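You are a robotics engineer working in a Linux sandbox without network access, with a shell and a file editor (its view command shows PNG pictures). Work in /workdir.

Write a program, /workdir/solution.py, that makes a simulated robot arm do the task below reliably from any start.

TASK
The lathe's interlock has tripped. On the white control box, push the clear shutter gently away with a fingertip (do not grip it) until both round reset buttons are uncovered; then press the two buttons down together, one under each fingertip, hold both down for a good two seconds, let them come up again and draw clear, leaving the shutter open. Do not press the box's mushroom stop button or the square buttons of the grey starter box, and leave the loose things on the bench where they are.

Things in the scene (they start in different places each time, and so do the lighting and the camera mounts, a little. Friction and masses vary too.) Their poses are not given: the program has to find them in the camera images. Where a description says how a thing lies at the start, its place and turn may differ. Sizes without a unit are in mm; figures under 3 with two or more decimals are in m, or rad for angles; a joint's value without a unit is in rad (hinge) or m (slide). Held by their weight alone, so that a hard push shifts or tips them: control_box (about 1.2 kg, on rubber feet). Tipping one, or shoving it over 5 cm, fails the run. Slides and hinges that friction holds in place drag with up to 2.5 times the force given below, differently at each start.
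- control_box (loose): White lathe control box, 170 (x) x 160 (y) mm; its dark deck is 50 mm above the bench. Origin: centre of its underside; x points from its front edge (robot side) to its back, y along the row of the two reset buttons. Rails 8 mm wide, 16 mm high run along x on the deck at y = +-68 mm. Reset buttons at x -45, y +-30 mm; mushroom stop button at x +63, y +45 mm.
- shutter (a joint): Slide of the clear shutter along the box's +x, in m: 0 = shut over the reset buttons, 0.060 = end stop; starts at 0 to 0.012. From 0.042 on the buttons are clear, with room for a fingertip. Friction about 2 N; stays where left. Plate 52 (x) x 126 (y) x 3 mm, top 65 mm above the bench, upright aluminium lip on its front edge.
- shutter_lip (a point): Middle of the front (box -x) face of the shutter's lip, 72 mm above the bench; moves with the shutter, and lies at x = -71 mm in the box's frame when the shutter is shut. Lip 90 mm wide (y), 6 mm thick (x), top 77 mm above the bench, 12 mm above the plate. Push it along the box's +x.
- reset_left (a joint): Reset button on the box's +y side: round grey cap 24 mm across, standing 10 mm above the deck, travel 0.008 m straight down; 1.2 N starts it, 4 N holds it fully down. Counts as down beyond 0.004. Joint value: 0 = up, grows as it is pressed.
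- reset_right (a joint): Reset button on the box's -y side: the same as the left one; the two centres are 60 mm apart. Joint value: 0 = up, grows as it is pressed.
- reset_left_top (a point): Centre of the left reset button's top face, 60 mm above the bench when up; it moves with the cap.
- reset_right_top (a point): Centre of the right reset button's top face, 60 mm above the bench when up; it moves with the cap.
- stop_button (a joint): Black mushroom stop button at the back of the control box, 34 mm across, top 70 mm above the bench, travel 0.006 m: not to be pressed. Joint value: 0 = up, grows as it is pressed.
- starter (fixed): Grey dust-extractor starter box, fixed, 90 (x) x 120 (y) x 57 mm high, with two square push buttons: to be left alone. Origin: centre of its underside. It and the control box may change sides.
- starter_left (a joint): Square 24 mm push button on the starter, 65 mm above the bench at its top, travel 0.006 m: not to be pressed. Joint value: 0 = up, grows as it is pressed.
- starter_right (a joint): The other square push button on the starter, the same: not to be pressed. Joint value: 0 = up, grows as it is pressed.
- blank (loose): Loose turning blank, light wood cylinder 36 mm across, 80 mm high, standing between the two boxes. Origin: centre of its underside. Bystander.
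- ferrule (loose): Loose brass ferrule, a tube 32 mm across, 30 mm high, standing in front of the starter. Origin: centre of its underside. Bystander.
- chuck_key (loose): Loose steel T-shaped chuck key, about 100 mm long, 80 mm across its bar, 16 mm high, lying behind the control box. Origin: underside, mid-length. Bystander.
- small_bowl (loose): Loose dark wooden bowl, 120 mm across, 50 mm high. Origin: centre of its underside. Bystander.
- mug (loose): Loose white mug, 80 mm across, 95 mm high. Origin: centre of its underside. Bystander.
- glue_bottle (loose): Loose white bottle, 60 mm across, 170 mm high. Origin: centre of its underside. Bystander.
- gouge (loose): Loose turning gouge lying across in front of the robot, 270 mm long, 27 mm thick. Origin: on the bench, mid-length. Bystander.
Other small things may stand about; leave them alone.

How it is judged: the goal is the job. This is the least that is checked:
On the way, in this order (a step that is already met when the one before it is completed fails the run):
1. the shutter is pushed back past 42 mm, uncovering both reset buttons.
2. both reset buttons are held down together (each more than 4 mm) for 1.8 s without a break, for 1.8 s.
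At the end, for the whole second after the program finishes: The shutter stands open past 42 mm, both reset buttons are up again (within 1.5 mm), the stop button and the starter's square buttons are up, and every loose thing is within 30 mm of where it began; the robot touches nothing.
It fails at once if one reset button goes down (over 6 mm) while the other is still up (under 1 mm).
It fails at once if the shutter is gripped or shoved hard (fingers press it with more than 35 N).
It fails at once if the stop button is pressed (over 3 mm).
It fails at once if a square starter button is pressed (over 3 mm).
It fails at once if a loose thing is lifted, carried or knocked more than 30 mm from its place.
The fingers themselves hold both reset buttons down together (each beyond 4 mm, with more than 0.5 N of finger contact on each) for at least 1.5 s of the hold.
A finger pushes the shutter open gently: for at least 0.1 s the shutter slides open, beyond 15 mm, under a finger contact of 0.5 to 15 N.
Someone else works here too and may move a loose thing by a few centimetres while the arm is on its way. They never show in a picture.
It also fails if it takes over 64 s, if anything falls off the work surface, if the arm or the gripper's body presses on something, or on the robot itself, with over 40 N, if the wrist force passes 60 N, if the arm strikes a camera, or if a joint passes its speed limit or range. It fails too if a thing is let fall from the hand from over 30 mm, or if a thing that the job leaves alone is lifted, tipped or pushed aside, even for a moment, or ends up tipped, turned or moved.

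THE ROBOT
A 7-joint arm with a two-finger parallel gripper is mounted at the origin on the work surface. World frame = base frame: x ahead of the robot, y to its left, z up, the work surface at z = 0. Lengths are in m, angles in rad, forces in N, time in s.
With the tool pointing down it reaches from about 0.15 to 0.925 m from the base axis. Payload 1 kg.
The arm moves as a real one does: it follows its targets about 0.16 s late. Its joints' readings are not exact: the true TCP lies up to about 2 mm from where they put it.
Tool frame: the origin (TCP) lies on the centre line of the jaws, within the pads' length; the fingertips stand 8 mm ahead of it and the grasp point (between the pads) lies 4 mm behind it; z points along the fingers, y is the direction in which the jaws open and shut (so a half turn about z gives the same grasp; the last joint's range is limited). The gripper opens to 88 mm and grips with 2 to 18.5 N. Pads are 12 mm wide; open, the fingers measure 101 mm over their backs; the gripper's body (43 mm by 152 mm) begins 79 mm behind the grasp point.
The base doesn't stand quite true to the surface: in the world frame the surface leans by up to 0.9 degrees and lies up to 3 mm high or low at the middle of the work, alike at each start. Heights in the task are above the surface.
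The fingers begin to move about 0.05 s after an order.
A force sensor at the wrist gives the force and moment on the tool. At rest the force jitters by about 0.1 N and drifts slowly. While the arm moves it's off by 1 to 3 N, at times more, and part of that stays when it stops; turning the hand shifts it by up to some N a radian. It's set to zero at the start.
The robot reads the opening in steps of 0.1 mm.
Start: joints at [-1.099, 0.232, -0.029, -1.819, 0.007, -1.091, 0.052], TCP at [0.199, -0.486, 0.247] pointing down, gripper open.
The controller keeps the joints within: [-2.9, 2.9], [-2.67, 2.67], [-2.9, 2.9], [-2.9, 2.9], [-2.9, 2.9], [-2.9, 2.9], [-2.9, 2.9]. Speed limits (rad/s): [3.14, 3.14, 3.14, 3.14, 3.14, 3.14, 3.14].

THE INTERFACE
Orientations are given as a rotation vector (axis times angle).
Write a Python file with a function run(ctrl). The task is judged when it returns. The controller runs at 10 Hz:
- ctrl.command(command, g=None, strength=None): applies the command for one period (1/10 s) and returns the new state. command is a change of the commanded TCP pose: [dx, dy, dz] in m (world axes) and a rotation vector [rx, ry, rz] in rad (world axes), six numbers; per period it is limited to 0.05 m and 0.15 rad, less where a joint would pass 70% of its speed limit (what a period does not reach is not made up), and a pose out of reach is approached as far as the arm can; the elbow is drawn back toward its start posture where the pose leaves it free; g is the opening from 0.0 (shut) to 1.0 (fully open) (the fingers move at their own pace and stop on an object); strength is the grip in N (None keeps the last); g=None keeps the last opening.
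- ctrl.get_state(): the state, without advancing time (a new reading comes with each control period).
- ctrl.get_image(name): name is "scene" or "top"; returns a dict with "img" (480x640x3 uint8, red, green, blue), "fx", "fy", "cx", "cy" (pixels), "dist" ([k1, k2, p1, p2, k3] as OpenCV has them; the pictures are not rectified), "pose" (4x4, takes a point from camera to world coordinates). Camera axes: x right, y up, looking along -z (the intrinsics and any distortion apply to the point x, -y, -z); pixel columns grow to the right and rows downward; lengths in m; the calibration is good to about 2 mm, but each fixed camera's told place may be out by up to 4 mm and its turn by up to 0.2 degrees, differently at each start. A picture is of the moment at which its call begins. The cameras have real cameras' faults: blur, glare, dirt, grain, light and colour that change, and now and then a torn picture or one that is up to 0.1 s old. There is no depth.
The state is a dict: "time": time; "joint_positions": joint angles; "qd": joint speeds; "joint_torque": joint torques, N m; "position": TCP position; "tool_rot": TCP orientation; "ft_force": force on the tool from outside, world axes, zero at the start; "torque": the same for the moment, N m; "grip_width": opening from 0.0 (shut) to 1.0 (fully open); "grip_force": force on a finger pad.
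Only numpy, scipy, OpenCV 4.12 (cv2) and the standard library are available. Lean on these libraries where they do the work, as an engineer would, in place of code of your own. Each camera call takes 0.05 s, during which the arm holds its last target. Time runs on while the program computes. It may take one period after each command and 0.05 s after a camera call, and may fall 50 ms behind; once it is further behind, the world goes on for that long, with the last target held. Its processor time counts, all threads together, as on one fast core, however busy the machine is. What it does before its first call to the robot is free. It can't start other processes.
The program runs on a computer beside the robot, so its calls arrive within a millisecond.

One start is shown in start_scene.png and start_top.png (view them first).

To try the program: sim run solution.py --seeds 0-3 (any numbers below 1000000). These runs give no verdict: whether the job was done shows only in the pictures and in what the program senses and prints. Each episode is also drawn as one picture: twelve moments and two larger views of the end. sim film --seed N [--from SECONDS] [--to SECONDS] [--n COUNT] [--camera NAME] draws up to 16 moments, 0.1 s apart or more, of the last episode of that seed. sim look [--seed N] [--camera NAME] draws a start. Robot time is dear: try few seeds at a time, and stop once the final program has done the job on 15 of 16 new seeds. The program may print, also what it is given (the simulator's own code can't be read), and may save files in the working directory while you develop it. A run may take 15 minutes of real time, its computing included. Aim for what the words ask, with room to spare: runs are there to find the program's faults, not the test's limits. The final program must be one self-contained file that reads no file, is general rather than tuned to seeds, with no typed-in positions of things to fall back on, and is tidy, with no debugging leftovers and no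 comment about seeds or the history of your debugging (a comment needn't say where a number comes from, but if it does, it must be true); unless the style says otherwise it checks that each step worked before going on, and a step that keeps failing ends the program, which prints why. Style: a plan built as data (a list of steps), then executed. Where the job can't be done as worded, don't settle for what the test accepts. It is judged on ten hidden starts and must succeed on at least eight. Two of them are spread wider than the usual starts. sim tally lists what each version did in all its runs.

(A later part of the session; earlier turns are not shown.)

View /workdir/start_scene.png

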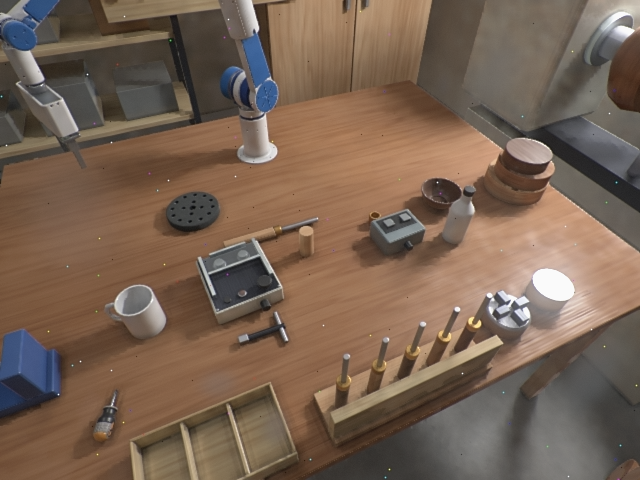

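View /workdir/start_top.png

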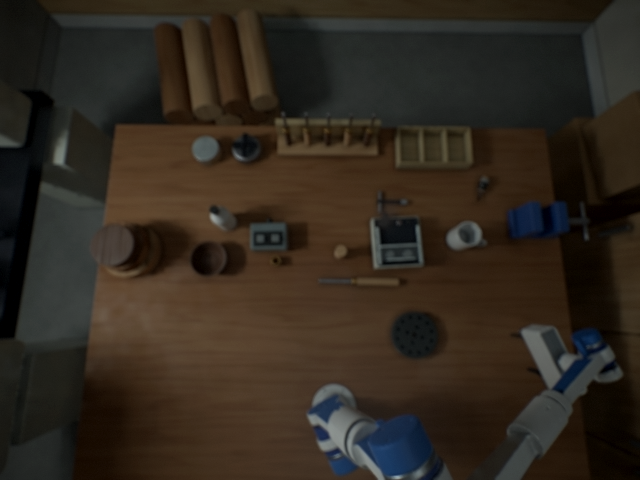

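```bash
cd /workdir; cat > solution.py <<'E'
"""Reset the lathe's interlock: slide the shutter open, then hold both reset buttons down.

The control box is found by fitting a drawn model of it to the camera pictures. The shutter is
pushed with the tip of the shut fingers and checked by camera; the buttons are pressed by feel.
A box pose is the array [x, y, z, yaw, shutter slide]. Units are m, rad, N and s.
"""
from collections import namedtuple

import cv2
import numpy as np
from scipy.spatial.transform import Rotation

cv2.setNumThreads(1)

# The control box, in its own frame.
BOX_X, BOX_Y, DECK_Z = 0.085, 0.080, 0.050
RAIL_Y, RAIL_FRONT, RAIL_BACK, RAIL_TOP = 0.068, -0.076, 0.047, 0.066
LIP_X, LIP_Y, LIP_TOP = -0.071, 0.045, 0.077
PLATE_LENGTH, PLATE_Y, PLATE_TOP = 0.052, 0.063, 0.065
BUTTON_X, BUTTON_Y, BUTTON_TOP, BUTTON_RADIUS = -0.045, 0.030, 0.060, 0.012
SLIDE_END = 0.060

# The robot.
PERIOD = 0.1
TIP = 0.008
FINGER_HALF_WIDTH = 0.006
FINGER_THICKNESS = 0.0065
FULL_OPENING = 0.088


class StepFailed(Exception):
    """A step did not have the effect it should have."""


def require(condition, reason):
    if not condition:
        raise StepFailed(reason)


def turn(yaw):
    return Rotation.from_euler("z", yaw)


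def to_world(pose, points):
    return turn(pose[3]).apply(points) + pose[:3]


def to_box(pose, points):
    return turn(-pose[3]).apply(points - pose[:3])


# ---------------------------------------------------------------- model of the box

SECTORS = 12  # The first labels are wedges of bench round the box, which absorb its shadows.
(RIM, WALL_X, WALL_Y, DECK, METAL_TOP, METAL_X, METAL_Y, CAP, CAP_SIDE, MUSHROOM, LAMP, GLAND,
 PLATE, COVERED_CAP, COVERED_CAP_SIDE, LABELS) = range(SECTORS, SECTORS + 16)
SEEN_THROUGH_PLATE = np.full(256, PLATE, np.uint8)
SEEN_THROUGH_PLATE[[CAP, CAP_SIDE]] = COVERED_CAP, COVERED_CAP_SIDE


def prism(outline, z0, z1):
    """The bottom and top corners of an upright solid with an anticlockwise outline."""
    return np.array([np.c_[outline, np.full(len(outline), z)] for z in (z0, z1)])


def cuboid(x0, x1, y0, y1, z0, z1):
    return prism([[x0, y0], [x1, y0], [x1, y1], [x0, y1]], z0, z1)


def cylinder(x, y, radius, z0, z1, sides=12):
    angles = np.linspace(0, 2 * np.pi, sides, endpoint=False)
    return prism(np.c_[x + radius * np.cos(angles), y + radius * np.sin(angles)], z0, z1)


def box_parts(slide, eye):
    """(solid, labels of its top, y sides and x sides), in drawing order for a camera at eye."""
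    metal = METAL_TOP, METAL_Y, METAL_X
    near = np.copysign(RAIL_Y, eye[1])
    far_rail, near_rail = (cuboid(RAIL_FRONT, RAIL_BACK, y - 0.004, y + 0.004, DECK_Z, RAIL_TOP)
                           for y in (-near, near))
    front = LIP_X + slide
    back = front + PLATE_LENGTH
    parts = [(cuboid(-BOX_X, BOX_X, -BOX_Y, BOX_Y, 0.007, 0.0485), (RIM, WALL_Y, WALL_X)),
             (cuboid(-0.081, 0.081, -0.077, 0.077, DECK_Z, DECK_Z), (DECK,) * 3),
             (cylinder(0.062, -0.008, 0.008, DECK_Z, 0.055), (LAMP,) * 3),
             (far_rail, metal)]
    if eye[0] > BOX_X:
        parts.append((cuboid(BOX_X, BOX_X + 0.022, 0.020, 0.036, 0.015, 0.031), (GLAND,) * 3))
    for y in (-BUTTON_Y, BUTTON_Y):
        parts += [(cylinder(BUTTON_X, y, 0.015, DECK_Z, 0.053), (CAP_SIDE,) * 3),
                  (cylinder(BUTTON_X, y, BUTTON_RADIUS, 0.053, BUTTON_TOP), (CAP, CAP_SIDE, CAP_SIDE))]
    return parts + [(cuboid(front, back, -PLATE_Y, PLATE_Y, PLATE_TOP, PLATE_TOP), (PLATE,) * 3),
                    (cuboid(back - 0.006, back, -PLATE_Y, PLATE_Y, 0.062, 0.066), metal),
                    (cuboid(front, front + 0.006, -LIP_Y, LIP_Y, PLATE_TOP, LIP_TOP), metal),
                    (near_rail, metal),
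                    (cylinder(0.063, 0.045, 0.017, 0.064, 0.070), (MUSHROOM,) * 3)]


def visible_faces(slide, eye):
    """(label, corners) of every face turned to the camera, in drawing order."""
    ring = cylinder(0, 0, 0.25, 0, 0, SECTORS)[0]
    faces = [(i, np.array([[0, 0, 0], ring[i - 1], ring[i]])) for i in range(SECTORS)]
    for (bottom, top), labels in box_parts(slide, eye):
        if top[0, 2] > bottom[0, 2]:
            edge, sight = np.roll(bottom, -1, 0) - bottom, eye - bottom
            for i in np.flatnonzero(edge[:, 1] * sight[:, 0] > edge[:, 0] * sight[:, 1]):
                j = (i + 1) % len(bottom)
                faces.append((labels[1 + i % 2], np.array([bottom[i], bottom[j], top[j], top[i]])))
        faces.append((labels[0], top))
    return faces


# ---------------------------------------------------------------- vision

CAMERA_BLUR = {"scene": 0.6, "top": 1.45}  # pixels
MAP_CELL = 0.004
TEMPLATE_CELLS = 61


class View:
    """One camera's picture: the median of a few frames, which removes grain and torn frames."""

    def __init__(self, ctrl, name, count):
        frames = [ctrl.get_image(name) for _ in range(count)]
        info = frames[0]
        self.image = np.median([f["img"] for f in frames], axis=0).astype(np.float32)
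        self.blur = CAMERA_BLUR[name]
        self.matrix = np.array([[info["fx"], 0, info["cx"]], [0, info["fy"], info["cy"]], [0, 0, 1]])
        self.dist = np.asarray(info["dist"], float)
        mount = np.asarray(info["pose"])
        rotation = (mount[:3, :3] * [1, -1, -1]).T
        self.eye = mount[:3, 3]
        self.rvec, self.tvec = cv2.Rodrigues(rotation)[0], -rotation @ self.eye

    def project(self, points):
        points = np.ascontiguousarray(points, float).reshape(-1, 3)
        return cv2.projectPoints(points, self.rvec, self.tvec, self.matrix, self.dist)[0].reshape(-1, 2)


def band_pass(image):
    return cv2.GaussianBlur(image, (0, 0), 1) - cv2.GaussianBlur(image, (0, 0), 4)


def plan_template(yaw):
    """The box from above with its shutter nearly shut: (brightness detail, bare wood)."""
    axis = (np.arange(3 * TEMPLATE_CELLS) - (3 * TEMPLATE_CELLS - 1) / 2) * MAP_CELL / 3
    u, v = np.meshgrid(axis, axis, indexing="ij")
    x, y = u * np.cos(yaw) + v * np.sin(yaw), np.abs(v * np.cos(yaw) - u * np.sin(yaw))
    along = x - LIP_X - 0.006
    body = (abs(x) < BOX_X) & (y < BOX_Y)
    grey = np.where(body, 0.8, 0.45)
    grey[(abs(x) < BOX_X - 0.006) & (y < BOX_Y - 0.006)] = 0.1
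    grey[(along > 0) & (along < PLATE_LENGTH) & (y < PLATE_Y)] = 0.45
    grey[(abs(along - PLATE_LENGTH + 0.002) < 0.004) & (y < PLATE_Y)] = 0.7
    grey[(abs(along - 0.003) < 0.004) & (y < LIP_Y)] = 0.7
    grey[(x > RAIL_FRONT) & (x < RAIL_BACK) & (abs(y - RAIL_Y) < 0.005)] = 0.7
    grey, wood = (cv2.resize(a.astype(np.float32), (TEMPLATE_CELLS,) * 2, interpolation=cv2.INTER_AREA)
                  for a in (grey, ~body))
    return band_pass(grey), wood


def search_bench(views):
    """The best template match for the box within the arm's reach: (rough pose, score)."""
    xs, ys = np.arange(0.1, 1.0, MAP_CELL), np.arange(-0.64, 0.64, MAP_CELL)
    grid = np.stack(np.meshgrid(xs, ys, [DECK_Z + 0.006], indexing="ij"), -1)
    maps = []
    for view in views:
        pixels = view.project(grid).reshape(len(xs), len(ys), 2).astype(np.float32)
        plan = cv2.remap(view.image, pixels, None, cv2.INTER_LINEAR, borderMode=cv2.BORDER_REPLICATE)
        redness = (plan[..., 0] - plan[..., 2]) / (plan.sum(2) + 20)
        maps.append((band_pass(plan.mean(2)), cv2.GaussianBlur(redness, (0, 0), 1)))
    yaws = np.radians(np.arange(-90, 91, 5))
    scores = np.array([sum(0.7 * cv2.matchTemplate(detail, grey, cv2.TM_CCOEFF_NORMED)
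                           + 0.3 * cv2.matchTemplate(redness, wood, cv2.TM_CCOEFF_NORMED)
                           for detail, redness in maps)
                       for grey, wood in map(plan_template, yaws)]) / len(maps)
    k, i, j = np.unravel_index(scores.argmax(), scores.shape)
    half = TEMPLATE_CELLS // 2
    return np.array([xs[i + half], ys[j + half], 0, yaws[k], 0.006]), scores[k, i, j]


class Patch:
    """The part of a view round the box, compared with drawings of the model.

    The colour of each label is solved for from the picture, so the lighting need not be known.
    """

    FINE = 4  # drawing samples per pixel, each way
    STEP = np.array([0.001, 0.001, 0.001, 0.012, 0.001])

    def __init__(self, view, pose, hidden=(), soften=0.0):
        self.view, self.blur = view, np.hypot(view.blur, soften)
        bounds = cuboid(-0.095, 0.095, -0.090, 0.090, 0, 0.075).reshape(-1, 3)
        outline = view.project(to_world(pose, bounds))
        self.origin = np.maximum(np.floor(outline.min(0)).astype(int) - 2, 0)
        end = np.maximum(np.ceil(outline.max(0)).astype(int) + 3, 0)
        image = view.image[self.origin[1]:end[1], self.origin[0]:end[0]]
        self.shape = image.shape[:2]
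        require(min(self.shape) > 20, "the control box is out of the picture")
        mask = np.zeros(self.shape, np.uint8)
        for corners, value in [(outline, 1)] + [(view.project(solid), 0) for solid in hidden]:
            cv2.fillConvexPoly(mask, cv2.convexHull(np.round(corners - self.origin).astype(np.int32)), value)
        self.mask = mask > 0
        require(self.mask.sum() > 500, "the control box is hidden")
        self.pixels = (cv2.GaussianBlur(image, (0, 0), soften) if soften else image)[self.mask]
        self.pixels -= self.pixels.mean(0)
        self.outlier = 0.6 * np.linalg.norm(self.pixels.std(0)) + 1
        index = np.arange(mask.size).reshape(self.shape)
        self.bins = index.repeat(self.FINE, 0).repeat(self.FINE, 1).ravel() * LABELS

    def draw(self, pose):
        labels = np.zeros(np.multiply(self.shape, self.FINE), np.uint8)
        names, corners = zip(*visible_faces(pose[4], to_box(pose, self.view.eye)))
        points = self.view.project(to_world(pose, np.vstack(corners))) - self.origin
        points = np.round(((points + 0.5) * self.FINE - 0.5) * 16).astype(np.int32)
        for name, polygon in zip(names, np.split(points, np.cumsum([len(c) for c in corners]))):
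            if name == PLATE:
                under = cv2.fillConvexPoly(np.zeros_like(labels), polygon, 1, shift=4) > 0
                labels[under] = SEEN_THROUGH_PLATE[labels[under]]
            else:
                cv2.fillConvexPoly(labels, polygon, name, shift=4)
        return labels

    def paint(self, pose, colours):
        table = np.zeros((256, 1, 3), np.float32)
        table[:LABELS, 0] = colours
        fine = cv2.LUT(cv2.merge([self.draw(pose)] * 3), table)
        image = cv2.resize(fine, self.shape[::-1], interpolation=cv2.INTER_AREA)
        return cv2.GaussianBlur(image, (0, 0), self.blur)[self.mask]

    @staticmethod
    def best_colours(cover, weights, values):
        weighted = cover.T * weights
        return np.linalg.solve(weighted @ cover + 0.3 * np.eye(LABELS, dtype=np.float32), weighted @ values)

    def compare(self, pose):
        """(misfit, each label's share of each pixel, colours, residuals, pixel weights)."""
        counts = np.bincount(self.bins + self.draw(pose).ravel(), minlength=self.mask.size * LABELS)
        cover = counts.astype(np.float32).reshape(*self.shape, LABELS) / self.FINE ** 2
        cover = cv2.GaussianBlur(cover, (0, 0), self.blur)[self.mask]
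        weights = np.ones(len(cover), np.float32)
        for _ in range(2):
            colours = self.best_colours(cover, weights, self.pixels)
            residuals = self.pixels - cover @ colours
            errors = (residuals ** 2).sum(1) / self.outlier ** 2
            weights = 1 / (1 + errors)
        return np.log1p(errors).mean(), cover, colours, residuals, weights

    def refine(self, pose, free, rounds):
        """Robust Gauss-Newton on the pose entries listed in free: (pose, misfit)."""
        steps = np.diag(self.STEP)[free]
        for _ in range(rounds):
            misfit, cover, colours, residuals, weights = self.compare(pose)
            slopes = np.hstack([self.paint(pose + d, colours) - self.paint(pose - d, colours) for d in steps]) / 2
            slopes -= cover @ self.best_colours(cover, weights, slopes)
            root = np.sqrt(weights)[:, None]
            slopes = (slopes * root).reshape(-1, len(free), 3).transpose(0, 2, 1).reshape(-1, len(free))
            change = 1.3 * np.linalg.lstsq(slopes, (residuals * root).ravel(), rcond=None)[0]
            pose = pose + np.clip(change, -4, 4) @ steps
            if abs(change).max() < 0.2:
                break
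        return pose, misfit


def fit_box(view, guess, hidden=(), rough=False):
    """The box's pose as this view sees it, with its height held at the guess: (pose, misfit)."""
    if rough:
        guess, _ = Patch(view, guess, hidden, soften=1.5).refine(guess, [0, 1, 3], 5)
    patch = Patch(view, guess, hidden)
    trials = [np.r_[guess[:4], slide] for slide in np.linspace(0, SLIDE_END, 16)]
    return patch.refine(min(trials, key=lambda pose: patch.compare(pose)[0]), [0, 1, 3, 4], 8)


def triangulate(views, poses):
    """One pose from each camera's line of sight to the deck and the bench's nominal height."""
    deck = np.array([0, 0, DECK_Z])
    normal = np.diag([0, 0, 1 / 0.003 ** 2])
    total = normal @ deck
    for view, pose in zip(views, poses):
        sight = pose[:3] + deck - view.eye
        reach = np.linalg.norm(sight)
        across = (np.eye(3) - np.outer(sight, sight) / reach ** 2) / (0.0025 ** 2 + (0.002 * reach) ** 2)
        normal = normal + across
        total = total + across @ view.eye
    return np.r_[np.linalg.solve(normal, total) - deck, np.mean(poses, axis=0)[3], poses[0][4]]


# ---------------------------------------------------------------- motion

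class Arm:
    """Straight moves of the fingertips, pointing down, with the jaws across a given heading."""

    def __init__(self, ctrl):
        self.ctrl = ctrl

    @property
    def state(self):
        return self.ctrl.get_state()

    @property
    def rotation(self):
        return Rotation.from_rotvec(self.state["tool_rot"])

    @property
    def tip(self):
        return self.state["position"] + self.rotation.apply([0, 0, TIP])

    @property
    def heading(self):
        x, y, _ = self.rotation.apply([1, 0, 0])
        return np.arctan2(y, x)

    def hand_solids(self):
        """Generous bounds of the fingers and the gripper's body, in the world."""
        half = self.state["grip_width"] * FULL_OPENING / 2 + 0.014
        solids = (cuboid(-0.013, 0.013, -half, half, -0.090, TIP + 0.006),
                  cuboid(-0.030, 0.030, -0.085, 0.085, -0.200, -0.070))
        return [self.rotation.apply(s.reshape(-1, 3)) + self.state["position"] for s in solids]

    def nudge(self, shift=(0, 0, 0), spin=(0, 0, 0)):
        return self.ctrl.command(np.r_[shift, spin])

    def set_opening(self, opening):
        self.ctrl.command(np.zeros(6), g=opening / FULL_OPENING, strength=8)

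    def wait(self, periods):
        """Holds still; returns the mean wrench (force, moment) over that time."""
        states = [self.nudge() for _ in range(periods)]
        return np.mean([np.r_[s["ft_force"], s["torque"]] for s in states], axis=0)

    def glide(self, shift, speed, spin=np.zeros(3), limit=None):
        """A smooth relative move. If the force changes by more than limit, it backs off and fails."""
        seconds = 1.5 * max(np.linalg.norm(shift) / speed, np.linalg.norm(spin) / 1.0)
        phase = np.linspace(0, 1, max(3, int(np.ceil(seconds / PERIOD))) + 1)
        start, force = self.tip, self.state["ft_force"]
        done = 0.0
        for share in np.diff(phase ** 2 * (3 - 2 * phase)).tolist() + [0.0] * 4:
            state = self.nudge(share * shift, share * spin)
            done += share
            if limit and np.linalg.norm(state["ft_force"] - force) > limit:
                self.nudge(self.tip - start - done * shift - 0.003 * shift / np.linalg.norm(shift))
                self.wait(3)
                raise StepFailed("the fingers met something unexpected")

    def move(self, tip, heading, speed, limit=None, tolerance=0.001):
        goal = turn(heading) * Rotation.from_euler("x", np.pi)
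        for _ in range(4):
            shift, spin = tip - self.tip, (goal * self.rotation.inv()).as_rotvec()
            if np.linalg.norm(shift) < tolerance and np.linalg.norm(spin) < 5 * tolerance:
                return
            self.glide(shift, speed, spin, limit)
        require(np.linalg.norm(tip - self.tip) < 2 * tolerance + 0.001, "the arm did not reach its target")


# ---------------------------------------------------------------- the job

TRAVEL_Z = 0.235   # fingertip heights above the bench
HOVER_Z = 0.105
PUSH_Z = 0.066
LIP_GAP = 0.011
FIRST_PUSH = 0.046
OPEN_GOAL = 0.054
OPEN_ENOUGH = 0.049
PRESS_OPENING = 2 * BUTTON_Y - FINGER_THICKNESS
HOLD_PERIODS = 27


class Job:
    def __init__(self, ctrl):
        self.ctrl, self.arm = ctrl, Arm(ctrl)
        self.lookout = self.arm.tip, self.arm.heading
        self.box = None    # best estimate, in the robot's coordinates
        self.seen = None   # the same as the scene camera alone has it

    def go(self, x, z, speed, **options):
        """Moves the fingertips to a point on the box's centre line."""
        self.arm.move(to_world(self.box, [x, 0, z]), self.box[3], speed, **options)

    def rise(self, height):
        lift = height - self.arm.tip[2]
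        if lift > 0.005:
            self.arm.glide(np.array([0, 0, lift]), 0.25)

    def look(self):
        """Follows the box and its shutter with the scene camera, which sees past the arm."""
        view = View(self.ctrl, "scene", 3)
        pose, misfit = fit_box(view, self.seen, self.arm.hand_solids())
        change = pose - self.seen
        print("look", (change*1000).round(1), round(pose[4]*1000,1), misfit)
        require(misfit < 0.55 and np.linalg.norm(change[:2]) < 0.006 and abs(change[3]) < 0.05,
                "the control box is no longer where it was")
        self.box, self.seen = self.box + change, pose

    def find_box(self):
        if self.box is not None:
            self.rise(TRAVEL_Z)
            self.arm.move(*self.lookout, 0.4, tolerance=0.02)
        views = [View(self.ctrl, name, 5) for name in ("scene", "top")]
        guess, score = search_bench(views)
        require(score > 0.35, "nothing on the bench looks like the control box")
        poses, misfits = zip(*(fit_box(view, guess, rough=True) for view in views))
        gap = poses[0] - poses[1]
        print("find", score, (np.array(poses)*1000).round(1), misfits)
        require(max(misfits) < 0.6 and np.linalg.norm(gap[:2]) < 0.025 and abs(gap[3]) < 0.08,
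                "the two cameras do not agree about the control box")
        self.box, self.seen = triangulate(views, poses), poses[0]
        print("box", (self.box*1000).round(1))

    def before_lip(self):
        return LIP_X + self.box[4] - FINGER_HALF_WIDTH - LIP_GAP

    def approach(self):
        self.arm.set_opening(0)
        self.go(self.before_lip(), TRAVEL_Z, 0.4, tolerance=0.01)
        self.go(self.before_lip(), HOVER_Z, 0.2, limit=12, tolerance=0.003)
        self.look()

    def open_shutter(self):
        self.go(self.before_lip(), PUSH_Z, 0.04, limit=7)
        self.look()
        forward = turn(self.box[3]).apply([1, 0, 0])
        ahead = LIP_X + FIRST_PUSH - FINGER_HALF_WIDTH - to_box(self.box, self.arm.tip)[0]
        for _ in range(3):
            self.arm.glide(ahead * forward, 0.03, limit=12)
            self.look()
            print("tip in box", to_box(self.box, self.arm.tip)*1000, "lip", 1000*(LIP_X+self.box[4]-FINGER_HALF_WIDTH))
            if self.box[4] > OPEN_ENOUGH:
                break
            ahead = min(OPEN_GOAL - self.box[4], 0.015)
        require(self.box[4] > OPEN_ENOUGH, "the shutter did not slide open")
        self.arm.glide(-0.008 * forward, 0.04)

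    def press(self):
        self.go(BUTTON_X, 0.080, 0.06)
        self.arm.set_opening(PRESS_OPENING)
        self.arm.wait(8)
        self.look()
        self.go(BUTTON_X, 0.068, 0.03, limit=7)
        zero = self.arm.wait(3)
        for i in range(45):
            s = self.arm.nudge([0, 0, -0.0005])
            if s["ft_force"][2] - zero[2] > 10:
                break
        self.arm.wait(HOLD_PERIODS)
        self.arm.glide(np.array([0, 0, 0.02]), 0.03)

    def draw_clear(self):
        self.rise(0.18)
        self.look()


Step = namedtuple("Step", "name action retry_from")

PLAN = [
    Step("find the control box", Job.find_box, 0),
    Step("approach", Job.approach, 0),
    Step("open", Job.open_shutter, 0),
    Step("press", Job.press, 0),
    Step("clear", Job.draw_clear, 0),
]


def run(ctrl):
    job = Job(ctrl)
    for step in PLAN:
        step.action(job)
        print(step.name, ctrl.get_state()["time"])
E
cat > dev.py <<'E'
import numpy as np, pickle, os, sys, traceback
ns={'__name__':'solution'}
exec(compile(open('/workdir/solution.py').read(),'solution.py','exec'),ns)
class W:
    def __init__(s,c): s.c=c; s.log=[]; s.im=[]
    def command(s,cmd,**k):
        st=s.c.command(cmd,**k); s.log.append((np.array(cmd),st)); return st
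    def get_state(s): return s.c.get_state()
    def get_image(s,n):
        r=s.c.get_image(n); s.im.append((n,s.c.get_state(),r)); return r
def run(ctrl):
    w=W(ctrl)
    try: ns['run'](w)
    except Exception: traceback.print_exc(file=sys.stdout)
    pickle.dump((w.log,w.im),open('/workdir/data/last.pkl','wb'))
E
cat > r.sh <<'E'
for s in "$@"; do sim run dev.py --seeds $s; mv data/last.pkl data/r$s.pkl; done
E
cat > tr.py <<'E'
import pickle,sys,numpy as np
np.set_printoptions(suppress=True,linewidth=200,precision=2,floatmode='fixed')
log,im=pickle.load(open(f'data/r{sys.argv[1]}.pkl','rb'))
a,b=float(sys.argv[2]),float(sys.argv[3])
for c,s in log:
    if a<=s['time']<=b: print('%.1f'%s['time'],c[:3]*1e3,s['position']*1e3,s['ft_force'],np.round(s['torque']*1e3).astype(int),'%.1f %.1f'%(s['grip_width']*88,s['grip_force']))
E
bash r.sh 0; python3 tr.py 0 0 100; ls pics
```

```text
seed 0: ran (27.76 s, 1.36 s of it while the program computed)
  peaks (forces smoothed over 0.04 s; joint_speed as a share of its limit): {'wrist_N': 14.46, 'joint_speed': 0.23}
  printed:
    find 0.54730165 [[ 561.4  267.1    0.  -545.1    8. ]
     [ 575.5  262.     0.  -550.     7.7]] (np.float32(0.3547032), np.float32(0.2745913))
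    box [ 570.2  261.6    3.4 -547.5    8. ]
    find the control box 1.3667
    look [ 0.  -0.   0.   1.8  0.1] 8.1 0.42491573
    approach 6.6167
    look [ 0.1  0.3  0.  -2.1  0.1] 8.1 0.42124423
    look [ 0.  -0.   0.  -0.5 37.3] 45.5 0.33947006
    tip in box [-30.26493803  -0.14209559  66.08346863] lip -31.530190628021945
    look [ 0.  -0.2  0.  -5.2  8.2] 53.6 0.33267018
    tip in box [-21.99032376  -0.15725712  66.06543559] lip -23.370520986616594
    open 13.8833
    look [-0.1  0.   0.   1.9 -0.2] 53.5 0.3302982
    press 25.1
    look [-0.2  0.2  0.   4.3  0.5] 53.9 0.34259215
    clear 26.4583
seed 0 drawn, picture: /workdir/pics/film_13_0.png
1 run
1.5 [0.00 0.00 0.00] [ 198.90 -485.33  245.78] [-0.02  0.14  0.10] [ -8   2 -11] 83.9 0.0
1.6 [0.87 2.26 0.00] [ 198.90 -485.33  245.78] [ 0.04 -0.09 -0.03] [ 6  1 -7] 67.8 0.0
1.7 [2.53 6.59 0.00] [ 199.27 -484.39  245.84] [ 0.50 -0.42 -0.08] [-16   8 -19] 49.4 0.0
1.8 [ 4.09 10.64  0.01] [ 200.57 -479.50  245.96] [-0.34  0.85 -0.79] [-4  1  0] 30.8 0.0
1.9 [ 5.53 14.39  0.01] [ 204.33 -470.39  246.16] [ 0.41 -0.36  0.04] [-3 23  4] 12.0 0.0
2.0 [ 6.86 17.86  0.01] [ 209.70 -457.48  246.38] [ 0.84 -0.96 -0.31] [-14   3  -6] 1.5 0.0
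2.1 [ 8.08 21.03  0.02] [ 216.32 -441.09  246.56] [ 0.14 -0.93 -0.58] [-14  27 -10] 0.5 0.0
2.2 [ 9.19 23.92  0.02] [ 224.11 -421.48  246.69] [-0.91 -0.09 -0.70] [-7  7 -4] 0.5 0.0
2.3 [10.19 26.52  0.02] [ 232.93 -398.98  246.78] [-0.41  0.65  0.92] [-12  24  21] 0.5 0.0
2.4 [11.08 28.83  0.02] [ 242.77 -373.76  246.85] [-1.14  0.14 -0.67] [-9 28  3] 0.5 0.0
2.5 [11.85 30.85  0.02] [ 253.51 -346.13  246.92] [-0.28  0.52  0.10] [-5  1  8] 0.5 0.0
2.6 [12.52 32.58  0.02] [ 265.00 -316.45  247.00] [-0.26 -0.57  0.71] [-18   6  12] 0.5 0.0
2.7 [13.08 34.03  0.02] [ 277.30 -284.81  247.04] [-0.33  0.06 -0.48] [-8 21 -6] 0.5 0.0
2.8 [13.52 35.18  0.03] [ 290.27 -251.71  247.08] [ 1.37  2.28 -1.83] [-8 -7 17] 0.5 0.0
2.9 [13.85 36.05  0.03] [ 303.77 -217.39  247.12] [-0.21 -1.10  0.47] [ 0 10  8] 0.5 0.0
3.0 [14.07 36.63  0.03] [ 317.44 -182.00  247.16] [0.34 0.66 1.22] [ 3  3 -8] 0.5 0.0
3.1 [14.19 36.91  0.03] [ 331.35 -145.94  247.20] [-0.68  1.11  0.44] [ 7 10  3] 0.5 0.0
3.2 [14.19 36.91  0.03] [ 345.35 -109.48  247.25] [-1.51 -0.17 -1.20] [-2 19 -2] 0.5 0.0
3.3 [14.07 36.63  0.03] [358.10 -72.72 247.00] [ 0.10 -0.19  1.03] [ 3 38  7] 0.5 0.0
3.4 [13.85 36.05  0.03] [371.52 -36.23 247.09] [-0.76 -1.54 -0.26] [ 5 33  9] 0.5 0.0
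3.5 [13.52 35.18  0.03] [385.34  -0.25 247.26] [-0.67 -0.06 -0.14] [ 7 38 -2] 0.5 0.0
3.6 [13.08 34.03  0.02] [398.85  35.05 247.36] [-0.44 -2.15 -0.32] [-1 18  0] 0.5 0.0
3.7 [12.52 32.58  0.02] [412.14  69.49 247.45] [-1.31 -0.28 -0.68] [11 20 14] 0.5 0.0
3.8 [11.85 30.85  0.02] [424.94 102.77 247.55] [-0.32 -0.67  0.56] [ 2 39  2] 0.5 0.0
3.9 [11.08 28.83  0.02] [436.90 134.47 247.63] [ 0.49  0.46 -0.65] [11 44 12] 0.5 0.0
4.0 [10.19 26.52  0.02] [448.14 164.33 247.69] [-1.12 -0.05 -0.75] [-8 20  1] 0.5 0.0
4.1 [ 9.19 23.92  0.02] [458.55 192.04 247.74] [-0.61 -0.73  1.89] [12  7  3] 0.5 0.0
4.2 [ 8.08 21.03  0.02] [468.01 217.31 247.77] [-0.93 -2.07 -0.04] [-5 30  9] 0.5 0.0
4.3 [ 6.86 17.86  0.01] [475.99 241.04 247.83] [-0.36 -0.99  0.59] [16 35 18] 0.5 0.0
4.4 [ 5.53 14.39  0.01] [483.02 260.99 247.87] [-1.82  0.50 -0.81] [-5 26  4] 0.5 0.0
4.5 [ 4.09 10.64  0.01] [488.99 277.05 247.83] [-0.85  1.16 -1.16] [ 4 20  2] 0.5 0.0
4.6 [2.53 6.59 0.00] [493.69 289.41 247.78] [-0.23  0.44 -0.68] [20 41 10] 0.5 0.0
4.7 [0.87 2.26 0.00] [497.72 297.30 247.62] [-0.80 -0.83 -0.66] [24 27 13] 0.5 0.0
4.8 [0.00 0.00 0.00] [500.26 300.96 247.35] [-1.28 -0.64 -0.13] [ 2 39 11] 0.5 0.0
4.9 [0.00 0.00 0.00] [501.25 302.06 247.19] [-0.89 -0.23  0.02] [-13  34   5] 0.5 0.0
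5.0 [0.00 0.00 0.00] [501.66 302.26 247.18] [-0.79 -0.02 -0.00] [-4 40  8] 0.5 0.0
5.1 [0.00 0.00 0.00] [501.82 302.30 247.19] [-1.01 -0.22 -0.33] [-6 47  3] 0.5 0.0
5.2 [ 0.00  0.03 -3.66] [501.90 302.37 246.89] [-1.33 -0.89 -0.37] [ 0 47  0] 0.5 0.0
5.3 [ 0.01  0.07 -9.94] [502.57 302.91 244.64] [-0.45 -0.93  0.23] [-14  32  -1] 0.5 0.0
5.4 [  0.01   0.10 -14.65] [503.35 303.53 237.80] [-0.94 -0.01  0.56] [ 5 37 15] 0.5 0.0
5.5 [  0.01   0.13 -17.79] [502.81 303.49 224.83] [-1.58 -0.21  0.24] [ 8 42 -1] 0.5 0.0
5.6 [  0.01   0.14 -19.36] [502.48 303.38 208.38] [-1.59 -0.91  1.01] [-10  18   5] 0.5 0.0
5.7 [  0.01   0.14 -19.36] [502.43 303.45 190.10] [0.19 0.11 1.12] [-10  16  13] 0.5 0.0
5.8 [  0.01   0.13 -17.79] [502.32 303.51 171.10] [ 0.03 -0.89  0.20] [ 9 29 -9] 0.5 0.0
5.9 [  0.01   0.10 -14.65] [502.14 303.53 152.90] [-0.50 -1.27  0.11] [ 8 32  0] 0.5 0.0
6.0 [ 0.01  0.07 -9.94] [501.93 303.50 137.08] [ 0.42 -0.20  1.32] [15 23  4] 0.5 0.0
6.1 [ 0.00  0.03 -3.66] [501.80 303.46 125.38] [-0.92  0.68  0.24] [23 35 14] 0.5 0.0
6.2 [ 0.00  0.00 -0.00] [501.92 303.44 119.11] [-1.38 -0.17  0.22] [ 1 30  2] 0.5 0.0
6.3 [ 0.00  0.00 -0.00] [501.99 303.55 117.07] [-1.07 -0.49 -0.16] [14 28 -2] 0.5 0.0
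6.4 [ 0.00  0.00 -0.00] [501.58 303.32 116.35] [-0.94 -0.18 -0.09] [-5 20  3] 0.5 0.0
6.5 [ 0.00  0.00 -0.00] [501.34 303.15 116.02] [-1.01 -0.07  0.13] [  0  26 -10] 0.5 0.0
6.8 [ 0.00 -0.01 -0.50] [501.93 303.66 116.18] [-0.84 -0.11 -0.02] [ 0 37  3] 0.5 0.0
6.9 [ 0.00 -0.02 -1.39] [502.06 303.65 115.83] [-0.89  0.11  0.16] [18 42 18] 0.5 0.0
7.0 [ 0.00 -0.03 -2.15] [502.17 303.57 114.80] [-1.13 -0.08  0.10] [12 25 23] 0.5 0.0
7.1 [ 0.00 -0.03 -2.78] [502.19 303.59 112.99] [-1.11 -0.09  0.25] [12 33 14] 0.5 0.0
7.2 [ 0.00 -0.04 -3.26] [502.39 303.76 110.66] [-0.84  0.59  0.88] [-2 24 -6] 0.5 0.0
7.3 [ 0.00 -0.04 -3.60] [502.80 304.02 107.94] [-1.30  0.41 -0.26] [15 37 11] 0.5 0.0
7.4 [ 0.00 -0.05 -3.81] [503.07 304.17 104.71] [-0.64  0.15  0.04] [-3 31 -6] 0.5 0.0
7.5 [ 0.00 -0.05 -3.88] [502.69 303.88 100.77] [-1.08  0.16 -0.09] [-16  29   4] 0.5 0.0
7.6 [ 0.00 -0.05 -3.81] [502.42 303.64  96.75] [-0.57  0.30 -0.29] [ 7 25  6] 0.5 0.0
7.7 [ 0.00 -0.04 -3.60] [502.29 303.50  92.86] [-1.15  0.21 -0.74] [-12  18  15] 0.5 0.0
7.8 [ 0.00 -0.04 -3.26] [502.21 303.41  89.16] [-0.96  0.28  0.01] [ 6 24  1] 0.5 0.0
7.9 [ 0.00 -0.03 -2.78] [502.16 303.33  85.76] [-0.60  0.03  0.38] [ 3 27  9] 0.5 0.0
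8.0 [ 0.00 -0.03 -2.15] [502.13 303.27  82.80] [-0.96 -0.01  0.00] [-6 21 10] 0.5 0.0
8.1 [ 0.00 -0.02 -1.39] [502.12 303.23  80.40] [-1.01  0.43  0.04] [-5 17 10] 0.5 0.0
8.2 [ 0.00 -0.01 -0.50] [502.10 303.20  78.71] [-1.16  0.05  0.12] [-4 29  5] 0.5 0.0
8.3 [ 0.00 -0.00 -0.00] [501.96 303.09  77.71] [-0.82  0.18  0.04] [19 35  7] 0.5 0.0
8.4 [ 0.00 -0.00 -0.00] [501.67 302.90  77.23] [-1.00 -0.39  0.01] [-19  42   5] 0.5 0.0
8.5 [ 0.00 -0.00 -0.00] [501.33 302.67  76.94] [-1.20 -0.11  0.26] [-4 40  3] 0.5 0.0
8.6 [ 0.00 -0.00 -0.00] [501.32 302.66  76.90] [-0.70  0.01  0.01] [ 2 42 17] 0.5 0.0
8.9 [ 0.19 -0.12  0.00] [502.01 303.16  77.30] [-1.05 -0.06 -0.09] [ 4 25 12] 0.5 0.0
9.0 [ 0.56 -0.34  0.00] [502.25 303.09  77.33] [-0.99 -0.19  0.16] [-6 23 -5] 0.5 0.0
9.1 [ 0.90 -0.55  0.00] [502.79 302.87  77.35] [-1.21  0.01  0.04] [-18  35   1] 0.5 0.0
9.2 [ 1.20 -0.73  0.00] [503.64 302.49  77.36] [-0.88 -0.31 -0.13] [-6 35  6] 0.5 0.0
9.3 [ 1.48 -0.90  0.00] [504.64 301.81  77.36] [-0.97 -0.25 -0.05] [-12  24  18] 0.5 0.0
9.4 [ 1.72 -1.05  0.00] [505.95 300.97  77.36] [-1.06 -0.11  0.28] [ 1 32 10] 0.5 0.0
9.5 [ 1.92 -1.17  0.00] [507.40 300.19  77.36] [-1.21 -0.07 -0.17] [ 4 26  1] 0.5 0.0
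9.6 [ 2.10 -1.28  0.00] [508.92 299.56  77.36] [-0.43 -0.38  0.57] [ 3 32  7] 0.5 0.0
9.7 [ 2.24 -1.37  0.00] [510.78 298.59  77.36] [-0.89 -0.13 -0.05] [-3 23  7] 0.5 0.0
9.8 [ 2.36 -1.44  0.00] [513.08 297.04  77.37] [-0.96  0.09 -0.01] [ 9 24 10] 0.5 0.0
9.9 [ 2.44 -1.49  0.00] [513.69 296.69  77.27] [-5.28  1.12  3.08] [107 742 -24] 0.5 1.9
10.0 [ 2.48 -1.52  0.00] [516.08 295.20  77.29] [-4.88  1.40  2.47] [154 749 -32] 0.5 1.9
10.1 [ 2.50 -1.53  0.00] [519.26 293.23  77.30] [-4.37  1.28  2.57] [201 705  -8] 0.5 1.9
10.2 [ 2.48 -1.52  0.00] [522.33 291.33  77.31] [-4.75  1.77  2.00] [230 694   0] 0.5 1.9
10.3 [ 2.44 -1.49  0.00] [525.18 289.56  77.32] [-4.31  1.17  2.44] [272 665 -17] 0.5 1.9
10.4 [ 2.36 -1.44  0.00] [527.84 287.91  77.32] [-4.69  2.10  2.10] [304 663 -13] 0.5 1.9
10.5 [ 2.24 -1.37  0.00] [530.34 286.36  77.33] [-4.06  1.95  2.30] [346 638  -9] 0.5 1.9
10.6 [ 2.10 -1.28  0.00] [532.68 284.90  77.34] [-3.66  1.91  1.99] [350 627   4] 0.5 1.9
10.7 [ 1.92 -1.17  0.00] [534.87 283.55  77.34] [-3.36  1.91  2.10] [385 611 -19] 0.5 1.9
10.8 [ 1.72 -1.05  0.00] [536.88 282.30  77.35] [-4.50  1.75  1.59] [412 592  -5] 0.5 1.9
10.9 [ 1.48 -0.90  0.00] [538.69 281.18  77.36] [-3.56  2.27  1.53] [422 569 -11] 0.5 1.9
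11.0 [ 1.20 -0.73  0.00] [540.27 280.20  77.36] [-3.48  2.44  0.82] [439 565  -9] 0.5 1.9
11.1 [ 0.90 -0.55  0.00] [541.59 279.38  77.36] [-3.75  1.97  0.97] [456 557 -19] 0.5 1.9
11.2 [ 0.56 -0.34  0.00] [542.63 278.74  77.37] [-3.97  2.83  0.79] [470 543 -11] 0.5 1.9
11.3 [ 0.19 -0.12  0.00] [543.34 278.30  77.37] [-3.91  2.41  1.04] [474 536  -4] 0.5 1.9
11.4 [ 0.00 -0.00  0.00] [543.82 277.98  77.38] [-3.75  2.73  0.83] [532 498   0] 0.5 1.8
11.5 [ 0.00 -0.00  0.00] [544.20 277.72  77.40] [-3.43  3.46 -0.22] [597 452 -18] 0.5 1.8
11.6 [ 0.00 -0.00  0.00] [544.51 277.52  77.41] [-3.25  3.60  0.16] [650 420  -1] 0.5 1.8
11.7 [ 0.00 -0.00  0.00] [544.51 277.51  77.42] [-2.81  3.61 -0.36] [676 353  10] 0.5 1.7
12.0 [ 0.76 -0.46  0.00] [544.46 277.48  77.44] [-1.83  3.50 -0.99] [663 176  -2] 0.5 1.3
12.1 [ 1.81 -1.10  0.00] [544.49 277.48  77.42] [-2.37  3.54 -0.04] [672 323 -12] 0.5 1.6
12.2 [ 2.16 -1.32  0.00] [544.82 277.31  77.39] [-3.78  3.42  1.07] [553 496 -17] 0.5 1.9
12.3 [ 1.81 -1.10  0.00] [546.56 276.25  77.38] [-3.80  3.45  1.18] [539 526 -11] 0.5 1.9
12.4 [ 0.76 -0.46  0.00] [548.72 274.92  77.38] [-3.83  3.49  0.97] [522 511  -3] 0.5 1.9
12.5 [ 0.00 -0.00  0.00] [550.22 273.99  77.38] [-3.40  3.48  1.10] [543 482  -2] 0.5 1.9
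12.6 [ 0.00 -0.00  0.00] [550.84 273.60  77.39] [-3.17  3.19  1.21] [554 465  -9] 0.5 1.8
12.7 [ 0.00 -0.00  0.00] [551.06 273.46  77.40] [-3.18  3.54  1.12] [590 440  -8] 0.5 1.8
12.8 [ 0.00 -0.00  0.00] [551.25 273.33  77.41] [-2.83  3.77  0.73] [643 424 -11] 0.5 1.8
13.2 [-1.07  0.65 -0.00] [551.62 273.07  77.43] [-2.23  4.02  0.19] [694 289   5] 0.5 1.6
13.3 [-2.35  1.43 -0.00] [551.55 273.04  77.47] [-1.49  2.54 -0.74] [517 133   1] 0.5 1.0
13.4 [-2.35  1.43 -0.00] [550.56 271.77  76.89] [-0.57 -0.04 -0.38] [-10  41  -2] 0.5 0.0
13.5 [-1.07  0.65 -0.00] [548.12 272.22  76.46] [-1.60  0.54 -0.09] [ 7 36 -3] 0.5 0.0
13.6 [-0.00  0.00 -0.00] [546.23 274.09  76.83] [-0.91  0.09 -0.01] [-1 30  2] 0.5 0.0
13.7 [-0.00  0.00 -0.00] [545.36 275.38  77.17] [-0.49  0.06 -0.04] [ 1 39  7] 0.5 0.0
13.8 [-0.00  0.00 -0.00] [544.94 276.18  77.31] [-0.75  0.01  0.13] [-13  38  11] 0.5 0.0
13.9 [-0.00  0.00 -0.00] [544.66 276.72  77.34] [-0.84 -0.24 -0.33] [ 6 24  8] 0.5 0.0
14.0 [-0.93  0.64  1.04] [544.41 277.23  77.43] [-1.05 -0.06  0.50] [ 1 37 23] 0.5 0.0
14.1 [-2.32  1.59  2.59] [543.69 278.18  78.12] [-0.88  0.21  0.54] [-5 28 -1] 0.5 0.0
14.2 [-3.02  2.07  3.37] [541.64 279.75  80.00] [-0.96  0.22  0.21] [-13  30  -8] 0.5 0.0
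14.3 [-3.02  2.07  3.37] [539.06 281.52  82.98] [-0.76 -0.05 -0.13] [ 6 32 12] 0.5 0.0
14.4 [-2.32  1.59  2.59] [536.33 283.31  86.30] [-0.68 -0.74 -0.09] [ 1 33  0] 0.5 0.0
14.5 [-0.93  0.64  1.04] [533.94 284.96  89.12] [-1.01  0.15  0.19] [-2 21  5] 0.5 0.0
14.6 [-0.00  0.00  0.00] [532.50 285.93  90.76] [-0.67  0.15 -0.52] [17 28  4] 0.5 0.0
14.7 [-0.00  0.00  0.00] [531.96 286.13  91.25] [-0.95  0.06 -0.24] [-2 29 11] 0.5 0.0
14.8 [-0.00  0.00  0.00] [531.82 286.04  91.28] [-0.93 -0.02 -0.10] [ 1 34 10] 0.5 0.0
14.9 [-0.00  0.00  0.00] [531.78 285.97  91.29] [-1.01 -0.18 -0.38] [ 0 33  2] 0.5 0.0
15.0 [0.00 0.00 0.00] [531.75 285.94  91.31] [-0.93 -0.01 -0.28] [-17  46  10] 4.5 0.0
15.1 [0.00 0.00 0.00] [531.72 285.94  91.31] [-1.01  0.21 -0.16] [-10  42  11] 20.7 0.0
15.2 [0.00 0.00 0.00] [531.67 285.96  91.32] [-0.96  0.09 -0.18] [-4 28  2] 39.1 0.0
15.3 [0.00 0.00 0.00] [531.64 285.96  91.33] [-0.70 -0.00 -0.19] [-16  45  -1] 51.5 0.0
15.4 [0.00 0.00 0.00] [531.57 285.93  91.34] [-1.02 -0.27 -0.29] [-20  39  11] 53.3 0.0
15.5 [0.00 0.00 0.00] [531.55 285.93  91.35] [-1.09 -0.02 -0.11] [ 1 46 13] 53.5 0.0
15.6 [0.00 0.00 0.00] [531.52 285.92  91.36] [-0.82 -0.17 -0.22] [ 8 30 20] 53.5 0.0
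15.7 [0.00 0.00 0.00] [531.50 285.91  91.37] [-0.48 -0.11 -0.16] [-2 34  4] 53.5 0.0
15.8 [0.00 0.00 0.00] [531.48 285.89  91.38] [-0.60 -0.11 -0.19] [-16  36   0] 53.5 0.0
16.1 [ 0.03 -0.03 -0.67] [531.45 285.88  91.39] [-0.50 -0.05  0.04] [-5 34  2] 53.5 0.0
16.2 [ 0.08 -0.09 -1.72] [531.54 285.89  91.38] [-0.89 -0.38 -0.41] [-7 34  7] 53.5 0.0
16.3 [ 0.11 -0.12 -2.35] [532.06 286.08  90.43] [-0.71 -0.50 -0.25] [-4 32 17] 53.5 0.0
16.4 [ 0.12 -0.13 -2.56] [532.66 286.30  88.50] [-1.62 -0.50  0.14] [ 6 45 10] 53.5 0.0
16.5 [ 0.11 -0.12 -2.35] [532.97 286.32  86.03] [-0.65  0.16 -0.03] [-5 22  9] 53.5 0.0
16.6 [ 0.08 -0.09 -1.72] [532.66 285.95  83.28] [-1.01 -0.23  0.11] [ 3 24  1] 53.5 0.0
16.7 [ 0.03 -0.03 -0.67] [532.46 285.68  81.12] [-1.17  0.30 -0.20] [ 4 48 17] 53.5 0.0
16.8 [ 0.00 -0.00 -0.00] [532.40 285.54  79.93] [-0.68  0.15  0.04] [ 2 40  2] 53.5 0.0
16.9 [ 0.00 -0.00 -0.00] [532.42 285.50  79.55] [-0.57  0.20 -0.03] [ 3 23 10] 53.5 0.0
17.0 [ 0.00 -0.00 -0.00] [532.45 285.48  79.48] [-0.82 -0.08  0.02] [-8 38 13] 53.5 0.0
17.1 [ 0.00 -0.00 -0.00] [532.43 285.47  79.46] [-0.63  0.20  0.03] [-8 23 14] 53.5 0.0
17.2 [0.00 0.00 0.00] [532.40 285.46  79.42] [-0.71 -0.24  0.04] [-5 34  3] 53.5 0.0
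17.3 [0.00 0.00 0.00] [532.38 285.46  79.39] [-1.00 -0.22 -0.10] [-2 29  6] 53.5 0.0
17.4 [0.00 0.00 0.00] [532.36 285.44  79.36] [-1.10 -0.12  0.07] [-8 32 20] 53.5 0.0
17.5 [ 0.00  0.00 -0.50] [532.34 285.44  79.31] [-1.05 -0.15 -0.06] [-4 39  3] 53.5 0.0
17.6 [ 0.00  0.00 -0.50] [532.43 285.49  79.06] [-0.91 -0.18 -0.52] [-2 25  2] 53.5 0.0
17.7 [ 0.00  0.00 -0.50] [532.38 285.47  78.57] [-1.13 -0.05 -0.23] [-11  43  11] 53.5 0.0
17.8 [ 0.00  0.00 -0.50] [532.31 285.43  78.03] [-0.91  0.30  0.03] [ 1 51  2] 53.5 0.0
17.9 [ 0.00  0.00 -0.50] [532.32 285.43  77.54] [-0.96  0.35 -0.12] [-5 27  2] 53.5 0.0
18.0 [ 0.00  0.00 -0.50] [532.34 285.44  77.05] [-0.92  0.36  0.03] [-5 22 11] 53.5 0.0
18.1 [ 0.00  0.00 -0.50] [532.34 285.44  76.56] [-0.84 -0.10 -0.08] [-18  33   9] 53.5 0.0
18.2 [ 0.00  0.00 -0.50] [532.34 285.44  76.06] [-0.93 -0.11 -0.33] [ 1 28  7] 53.5 0.0
18.3 [ 0.00  0.00 -0.50] [532.35 285.44  75.56] [-0.37 -0.15  0.05] [-5 41  6] 53.5 0.0
18.4 [ 0.00  0.00 -0.50] [532.35 285.45  75.07] [-0.63 -0.02 -0.03] [-4 26  5] 53.5 0.0
18.5 [ 0.00  0.00 -0.50] [532.35 285.45  74.57] [-0.96 -0.38  0.07] [-2 43  3] 53.5 0.0
18.6 [ 0.00  0.00 -0.50] [532.35 285.45  74.07] [-1.22  0.08  0.31] [ 0 36 -3] 53.5 0.0
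18.7 [ 0.00  0.00 -0.50] [532.35 285.44  73.57] [-0.59 -0.13 -0.05] [ 1 41 -6] 53.5 0.0
18.8 [ 0.00  0.00 -0.50] [532.35 285.45  73.07] [-0.92  0.19 -0.23] [-9 28 -1] 53.5 0.0
18.9 [ 0.00  0.00 -0.50] [532.35 285.45  72.57] [-0.76 -0.09 -0.16] [-10  13   4] 53.5 0.0
19.0 [ 0.00  0.00 -0.50] [532.35 285.45  72.07] [-0.96 -0.62 -0.03] [-10  38   7] 53.5 0.0
19.1 [ 0.00  0.00 -0.50] [532.37 285.46  71.80] [-1.02 -0.36  1.08] [-2 96 15] 53.5 0.5
19.2 [ 0.00  0.00 -0.50] [532.38 285.47  71.32] [-1.26 -0.42  1.41] [ -5 115  13] 53.5 0.6
19.3 [ 0.00  0.00 -0.50] [532.39 285.47  70.92] [-2.04 -0.36  2.44] [-59 206  11] 53.5 1.2
19.4 [ 0.00  0.00 -0.50] [532.39 285.48  70.44] [-2.02 -0.77  2.40] [-76 217   6] 53.5 1.4
19.5 [ 0.00  0.00 -0.50] [532.41 285.48  69.91] [-2.03 -0.37  3.15] [-50 234   4] 53.5 1.6
19.6 [ 0.00  0.00 -0.50] [532.41 285.49  69.38] [-1.74 -0.21  3.44] [-83 251   7] 53.5 1.8
19.7 [ 0.00  0.00 -0.50] [532.42 285.50  68.85] [-1.99 -0.40  3.52] [-66 287   3] 53.5 1.9
19.8 [ 0.00  0.00 -0.50] [532.43 285.50  68.34] [-2.31 -0.02  4.34] [-71 308  16] 53.5 2.1
19.9 [ 0.00  0.00 -0.50] [532.43 285.51  67.83] [-2.86 -0.47  4.59] [-82 307   0] 53.5 2.3
20.0 [ 0.00  0.00 -0.50] [532.44 285.51  67.33] [-2.35 -0.37  5.01] [-86 331  27] 53.5 2.5
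20.1 [ 0.00  0.00 -0.50] [532.45 285.52  66.83] [-2.59 -0.62  5.43] [-87 347  27] 53.5 2.6
20.2 [ 0.00  0.00 -0.50] [532.45 285.52  66.39] [-2.56 -0.67  5.87] [-110  382   10] 53.5 2.8
20.3 [ 0.00  0.00 -0.50] [532.46 285.53  65.96] [-2.85 -0.51  6.15] [-98 400  20] 53.5 2.9
20.4 [ 0.00  0.00 -0.50] [532.46 285.54  65.54] [-3.13 -0.69  6.26] [-112  419    7] 53.5 3.1
20.5 [ 0.00  0.00 -0.50] [532.47 285.54  65.11] [-2.88 -0.79  6.39] [-132  445   19] 53.5 3.2
20.6 [ 0.00  0.00 -0.50] [532.48 285.55  64.68] [-2.74 -0.86  6.78] [-120  462   12] 53.5 3.4
20.7 [ 0.00  0.00 -0.50] [532.48 285.55  64.25] [-3.01 -0.69  6.77] [-150  483   24] 53.5 3.5
20.8 [ 0.00  0.00 -0.50] [532.49 285.56  63.83] [-3.35 -0.97  7.95] [-134  524   15] 53.5 4.0
20.9 [ 0.00  0.00 -0.50] [532.51 285.57  63.74] [-4.30 -1.23  9.75] [-153  666   12] 53.5 4.9
21.0 [ 0.00  0.00 -0.50] [532.53 285.58  63.66] [-5.56 -1.69 11.65] [-180  823   12] 53.5 5.8
21.1 [0.00 0.00 0.00] [532.54 285.58  63.59] [-6.00 -1.65 13.15] [-176  889    4] 53.5 6.5
21.2 [0.00 0.00 0.00] [532.54 285.59  63.57] [-6.08 -1.70 13.33] [-200  918   25] 53.5 6.6
21.3 [0.00 0.00 0.00] [532.55 285.59  63.57] [-6.07 -1.64 13.31] [-189  936   26] 53.5 6.7
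21.4 [0.00 0.00 0.00] [532.55 285.59  63.57] [-6.04 -1.69 13.44] [-206  929   22] 53.5 6.7
21.5 [0.00 0.00 0.00] [532.55 285.59  63.57] [-6.22 -1.86 13.26] [-183  946    8] 53.5 6.7
21.6 [0.00 0.00 0.00] [532.55 285.59  63.57] [-5.90 -2.04 13.50] [-199  923   30] 53.5 6.7
21.7 [0.00 0.00 0.00] [532.55 285.59  63.57] [-6.25 -1.94 13.19] [-179  926   28] 53.5 6.6
21.8 [0.00 0.00 0.00] [532.54 285.59  63.57] [-5.99 -1.90 13.28] [-187  925   23] 53.5 6.6
21.9 [0.00 0.00 0.00] [532.54 285.59  63.57] [-6.15 -1.72 13.22] [-196  917   14] 53.5 6.6
22.0 [0.00 0.00 0.00] [532.54 285.59  63.57] [-6.19 -1.76 13.44] [-203  923   17] 53.5 6.6
22.1 [0.00 0.00 0.00] [532.54 285.59  63.57] [-6.16 -1.76 13.45] [-195  915   14] 53.5 6.6
22.2 [0.00 0.00 0.00] [532.54 285.59  63.57] [-5.96 -1.79 13.29] [-193  922   13] 53.5 6.6
22.3 [0.00 0.00 0.00] [532.54 285.59  63.57] [-6.10 -1.65 13.17] [-184  903   10] 53.5 6.6
22.4 [0.00 0.00 0.00] [532.54 285.59  63.57] [-6.10 -1.78 13.20] [-191  925   18] 53.5 6.6
22.5 [0.00 0.00 0.00] [532.54 285.59  63.57] [-5.90 -1.72 13.06] [-178  918   17] 53.5 6.6
22.6 [0.00 0.00 0.00] [532.54 285.59  63.57] [-6.02 -1.62 13.12] [-204  908   27] 53.5 6.5
22.7 [0.00 0.00 0.00] [532.54 285.58  63.57] [-6.04 -1.64 12.98] [-197  910   29] 53.5 6.5
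22.8 [0.00 0.00 0.00] [532.54 285.59  63.57] [-5.96 -1.67 13.06] [-193  908   21] 53.5 6.5
22.9 [0.00 0.00 0.00] [532.54 285.58  63.58] [-5.97 -1.87 13.05] [-178  902   13] 53.5 6.5
23.0 [0.00 0.00 0.00] [532.54 285.59  63.58] [-5.90 -1.79 13.06] [-190  895   16] 53.5 6.5
23.1 [0.00 0.00 0.00] [532.54 285.59  63.58] [-5.98 -1.56 13.00] [-195  909   18] 53.5 6.5
23.2 [0.00 0.00 0.00] [532.54 285.58  63.58] [-6.02 -1.72 13.12] [-200  913   19] 53.5 6.5
23.3 [0.00 0.00 0.00] [532.54 285.59  63.58] [-5.88 -1.66 13.03] [-200  916   13] 53.5 6.5
23.4 [0.00 0.00 0.00] [532.54 285.58  63.58] [-5.88 -1.73 13.13] [-195  896   19] 53.5 6.5
23.5 [0.00 0.00 0.00] [532.54 285.58  63.58] [-5.74 -1.76 12.98] [-208  907   31] 53.5 6.5
23.6 [0.00 0.00 0.00] [532.54 285.59  63.58] [-5.90 -1.52 13.06] [-181  897   19] 53.5 6.5
23.7 [0.00 0.00 0.00] [532.54 285.58  63.58] [-5.82 -1.80 13.26] [-193  899   24] 53.5 6.5
23.8 [0.00 0.00 0.56] [532.54 285.58  63.58] [-5.88 -1.73 13.11] [-188  890   29] 53.5 6.5
23.9 [0.00 0.00 1.52] [532.54 285.58  63.58] [-5.82 -1.57 13.02] [-192  883   18] 53.5 6.5
24.0 [0.00 0.00 2.24] [532.50 285.56  63.63] [-4.33 -0.92 11.81] [-41 574  27] 53.5 5.9
24.1 [0.00 0.00 2.72] [532.44 285.53  64.17] [-1.61  0.34  6.90] [ 46 182  15] 53.5 3.5
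24.2 [0.00 0.00 2.96] [532.42 285.51  66.01] [-1.11  0.30  5.85] [ 62 108   2] 53.5 2.9
24.3 [0.00 0.00 2.96] [532.38 285.48  68.35] [-0.31  0.38  3.90] [91 -7 10] 53.5 2.0
24.4 [0.00 0.00 2.72] [532.32 285.43  71.19] [0.06 0.48 1.37] [ 120 -141    3] 53.5 0.6
24.5 [0.00 0.00 2.24] [531.22 284.82  73.52] [-1.09 -0.47 -0.16] [-2 41  5] 53.5 0.0
24.6 [0.00 0.00 1.52] [530.94 284.65  76.08] [-0.88  0.21  0.45] [14 32 -1] 53.5 0.0
24.7 [0.00 0.00 0.56] [531.55 284.99  78.71] [-1.38  0.16 -0.20] [11 39  0] 53.5 0.0
24.8 [0.00 0.00 0.00] [531.94 285.25  80.27] [-1.25  0.53  0.06] [11 46 12] 53.5 0.0
24.9 [0.00 0.00 0.00] [532.08 285.33  80.86] [-1.00  0.13 -0.11] [ 6 57  9] 53.5 0.0
25.0 [0.00 0.00 0.00] [532.14 285.37  81.06] [-1.25  0.10 -0.13] [18 38 -7] 53.5 0.0
25.1 [0.00 0.00 0.00] [532.20 285.41  81.16] [-1.16 -0.12 -0.12] [ 4 49  8] 53.5 0.0
25.2 [0.00 0.00 5.92] [532.07 285.33  81.66] [-0.83 -0.13 -0.05] [ 3 53  2] 53.5 0.0
25.3 [ 0.00  0.00 15.26] [531.75 285.14  85.79] [-1.00 -0.57 -0.16] [ 6 38  5] 53.5 0.0
25.4 [ 0.00  0.00 20.87] [531.82 285.20  97.19] [-1.38  0.42 -0.21] [-25  34  -7] 53.5 0.0
25.5 [ 0.00  0.00 22.74] [532.30 285.48 115.21] [ 0.06 -0.15 -0.64] [ 4 36  7] 53.5 0.0
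25.6 [ 0.00  0.00 20.87] [532.69 285.69 136.40] [ 0.02 -1.44 -1.09] [ 1 31 12] 53.5 0.0
25.7 [ 0.00  0.00 15.26] [532.99 285.84 157.42] [-2.11 -0.59  0.67] [-12  39   7] 53.5 0.0
25.8 [0.00 0.00 5.92] [533.24 285.95 174.63] [-1.72 -0.32 -0.28] [-8 50  3] 53.5 0.0
25.9 [0.00 0.00 0.00] [533.11 285.84 184.37] [-0.88  0.25  0.02] [-14  26 -15] 53.5 0.0
26.0 [0.00 0.00 0.00] [532.55 285.50 187.17] [-0.94 -0.01  0.26] [10 29  2] 53.5 0.0
26.1 [0.00 0.00 0.00] [532.23 285.03 187.44] [-0.81 -0.13  0.59] [ 3 10  6] 53.5 0.0
26.2 [0.00 0.00 0.00] [532.26 284.88 187.55] [-1.06 -0.24 -0.11] [ 0 16 18] 53.5 0.0
film_13_0.png
```

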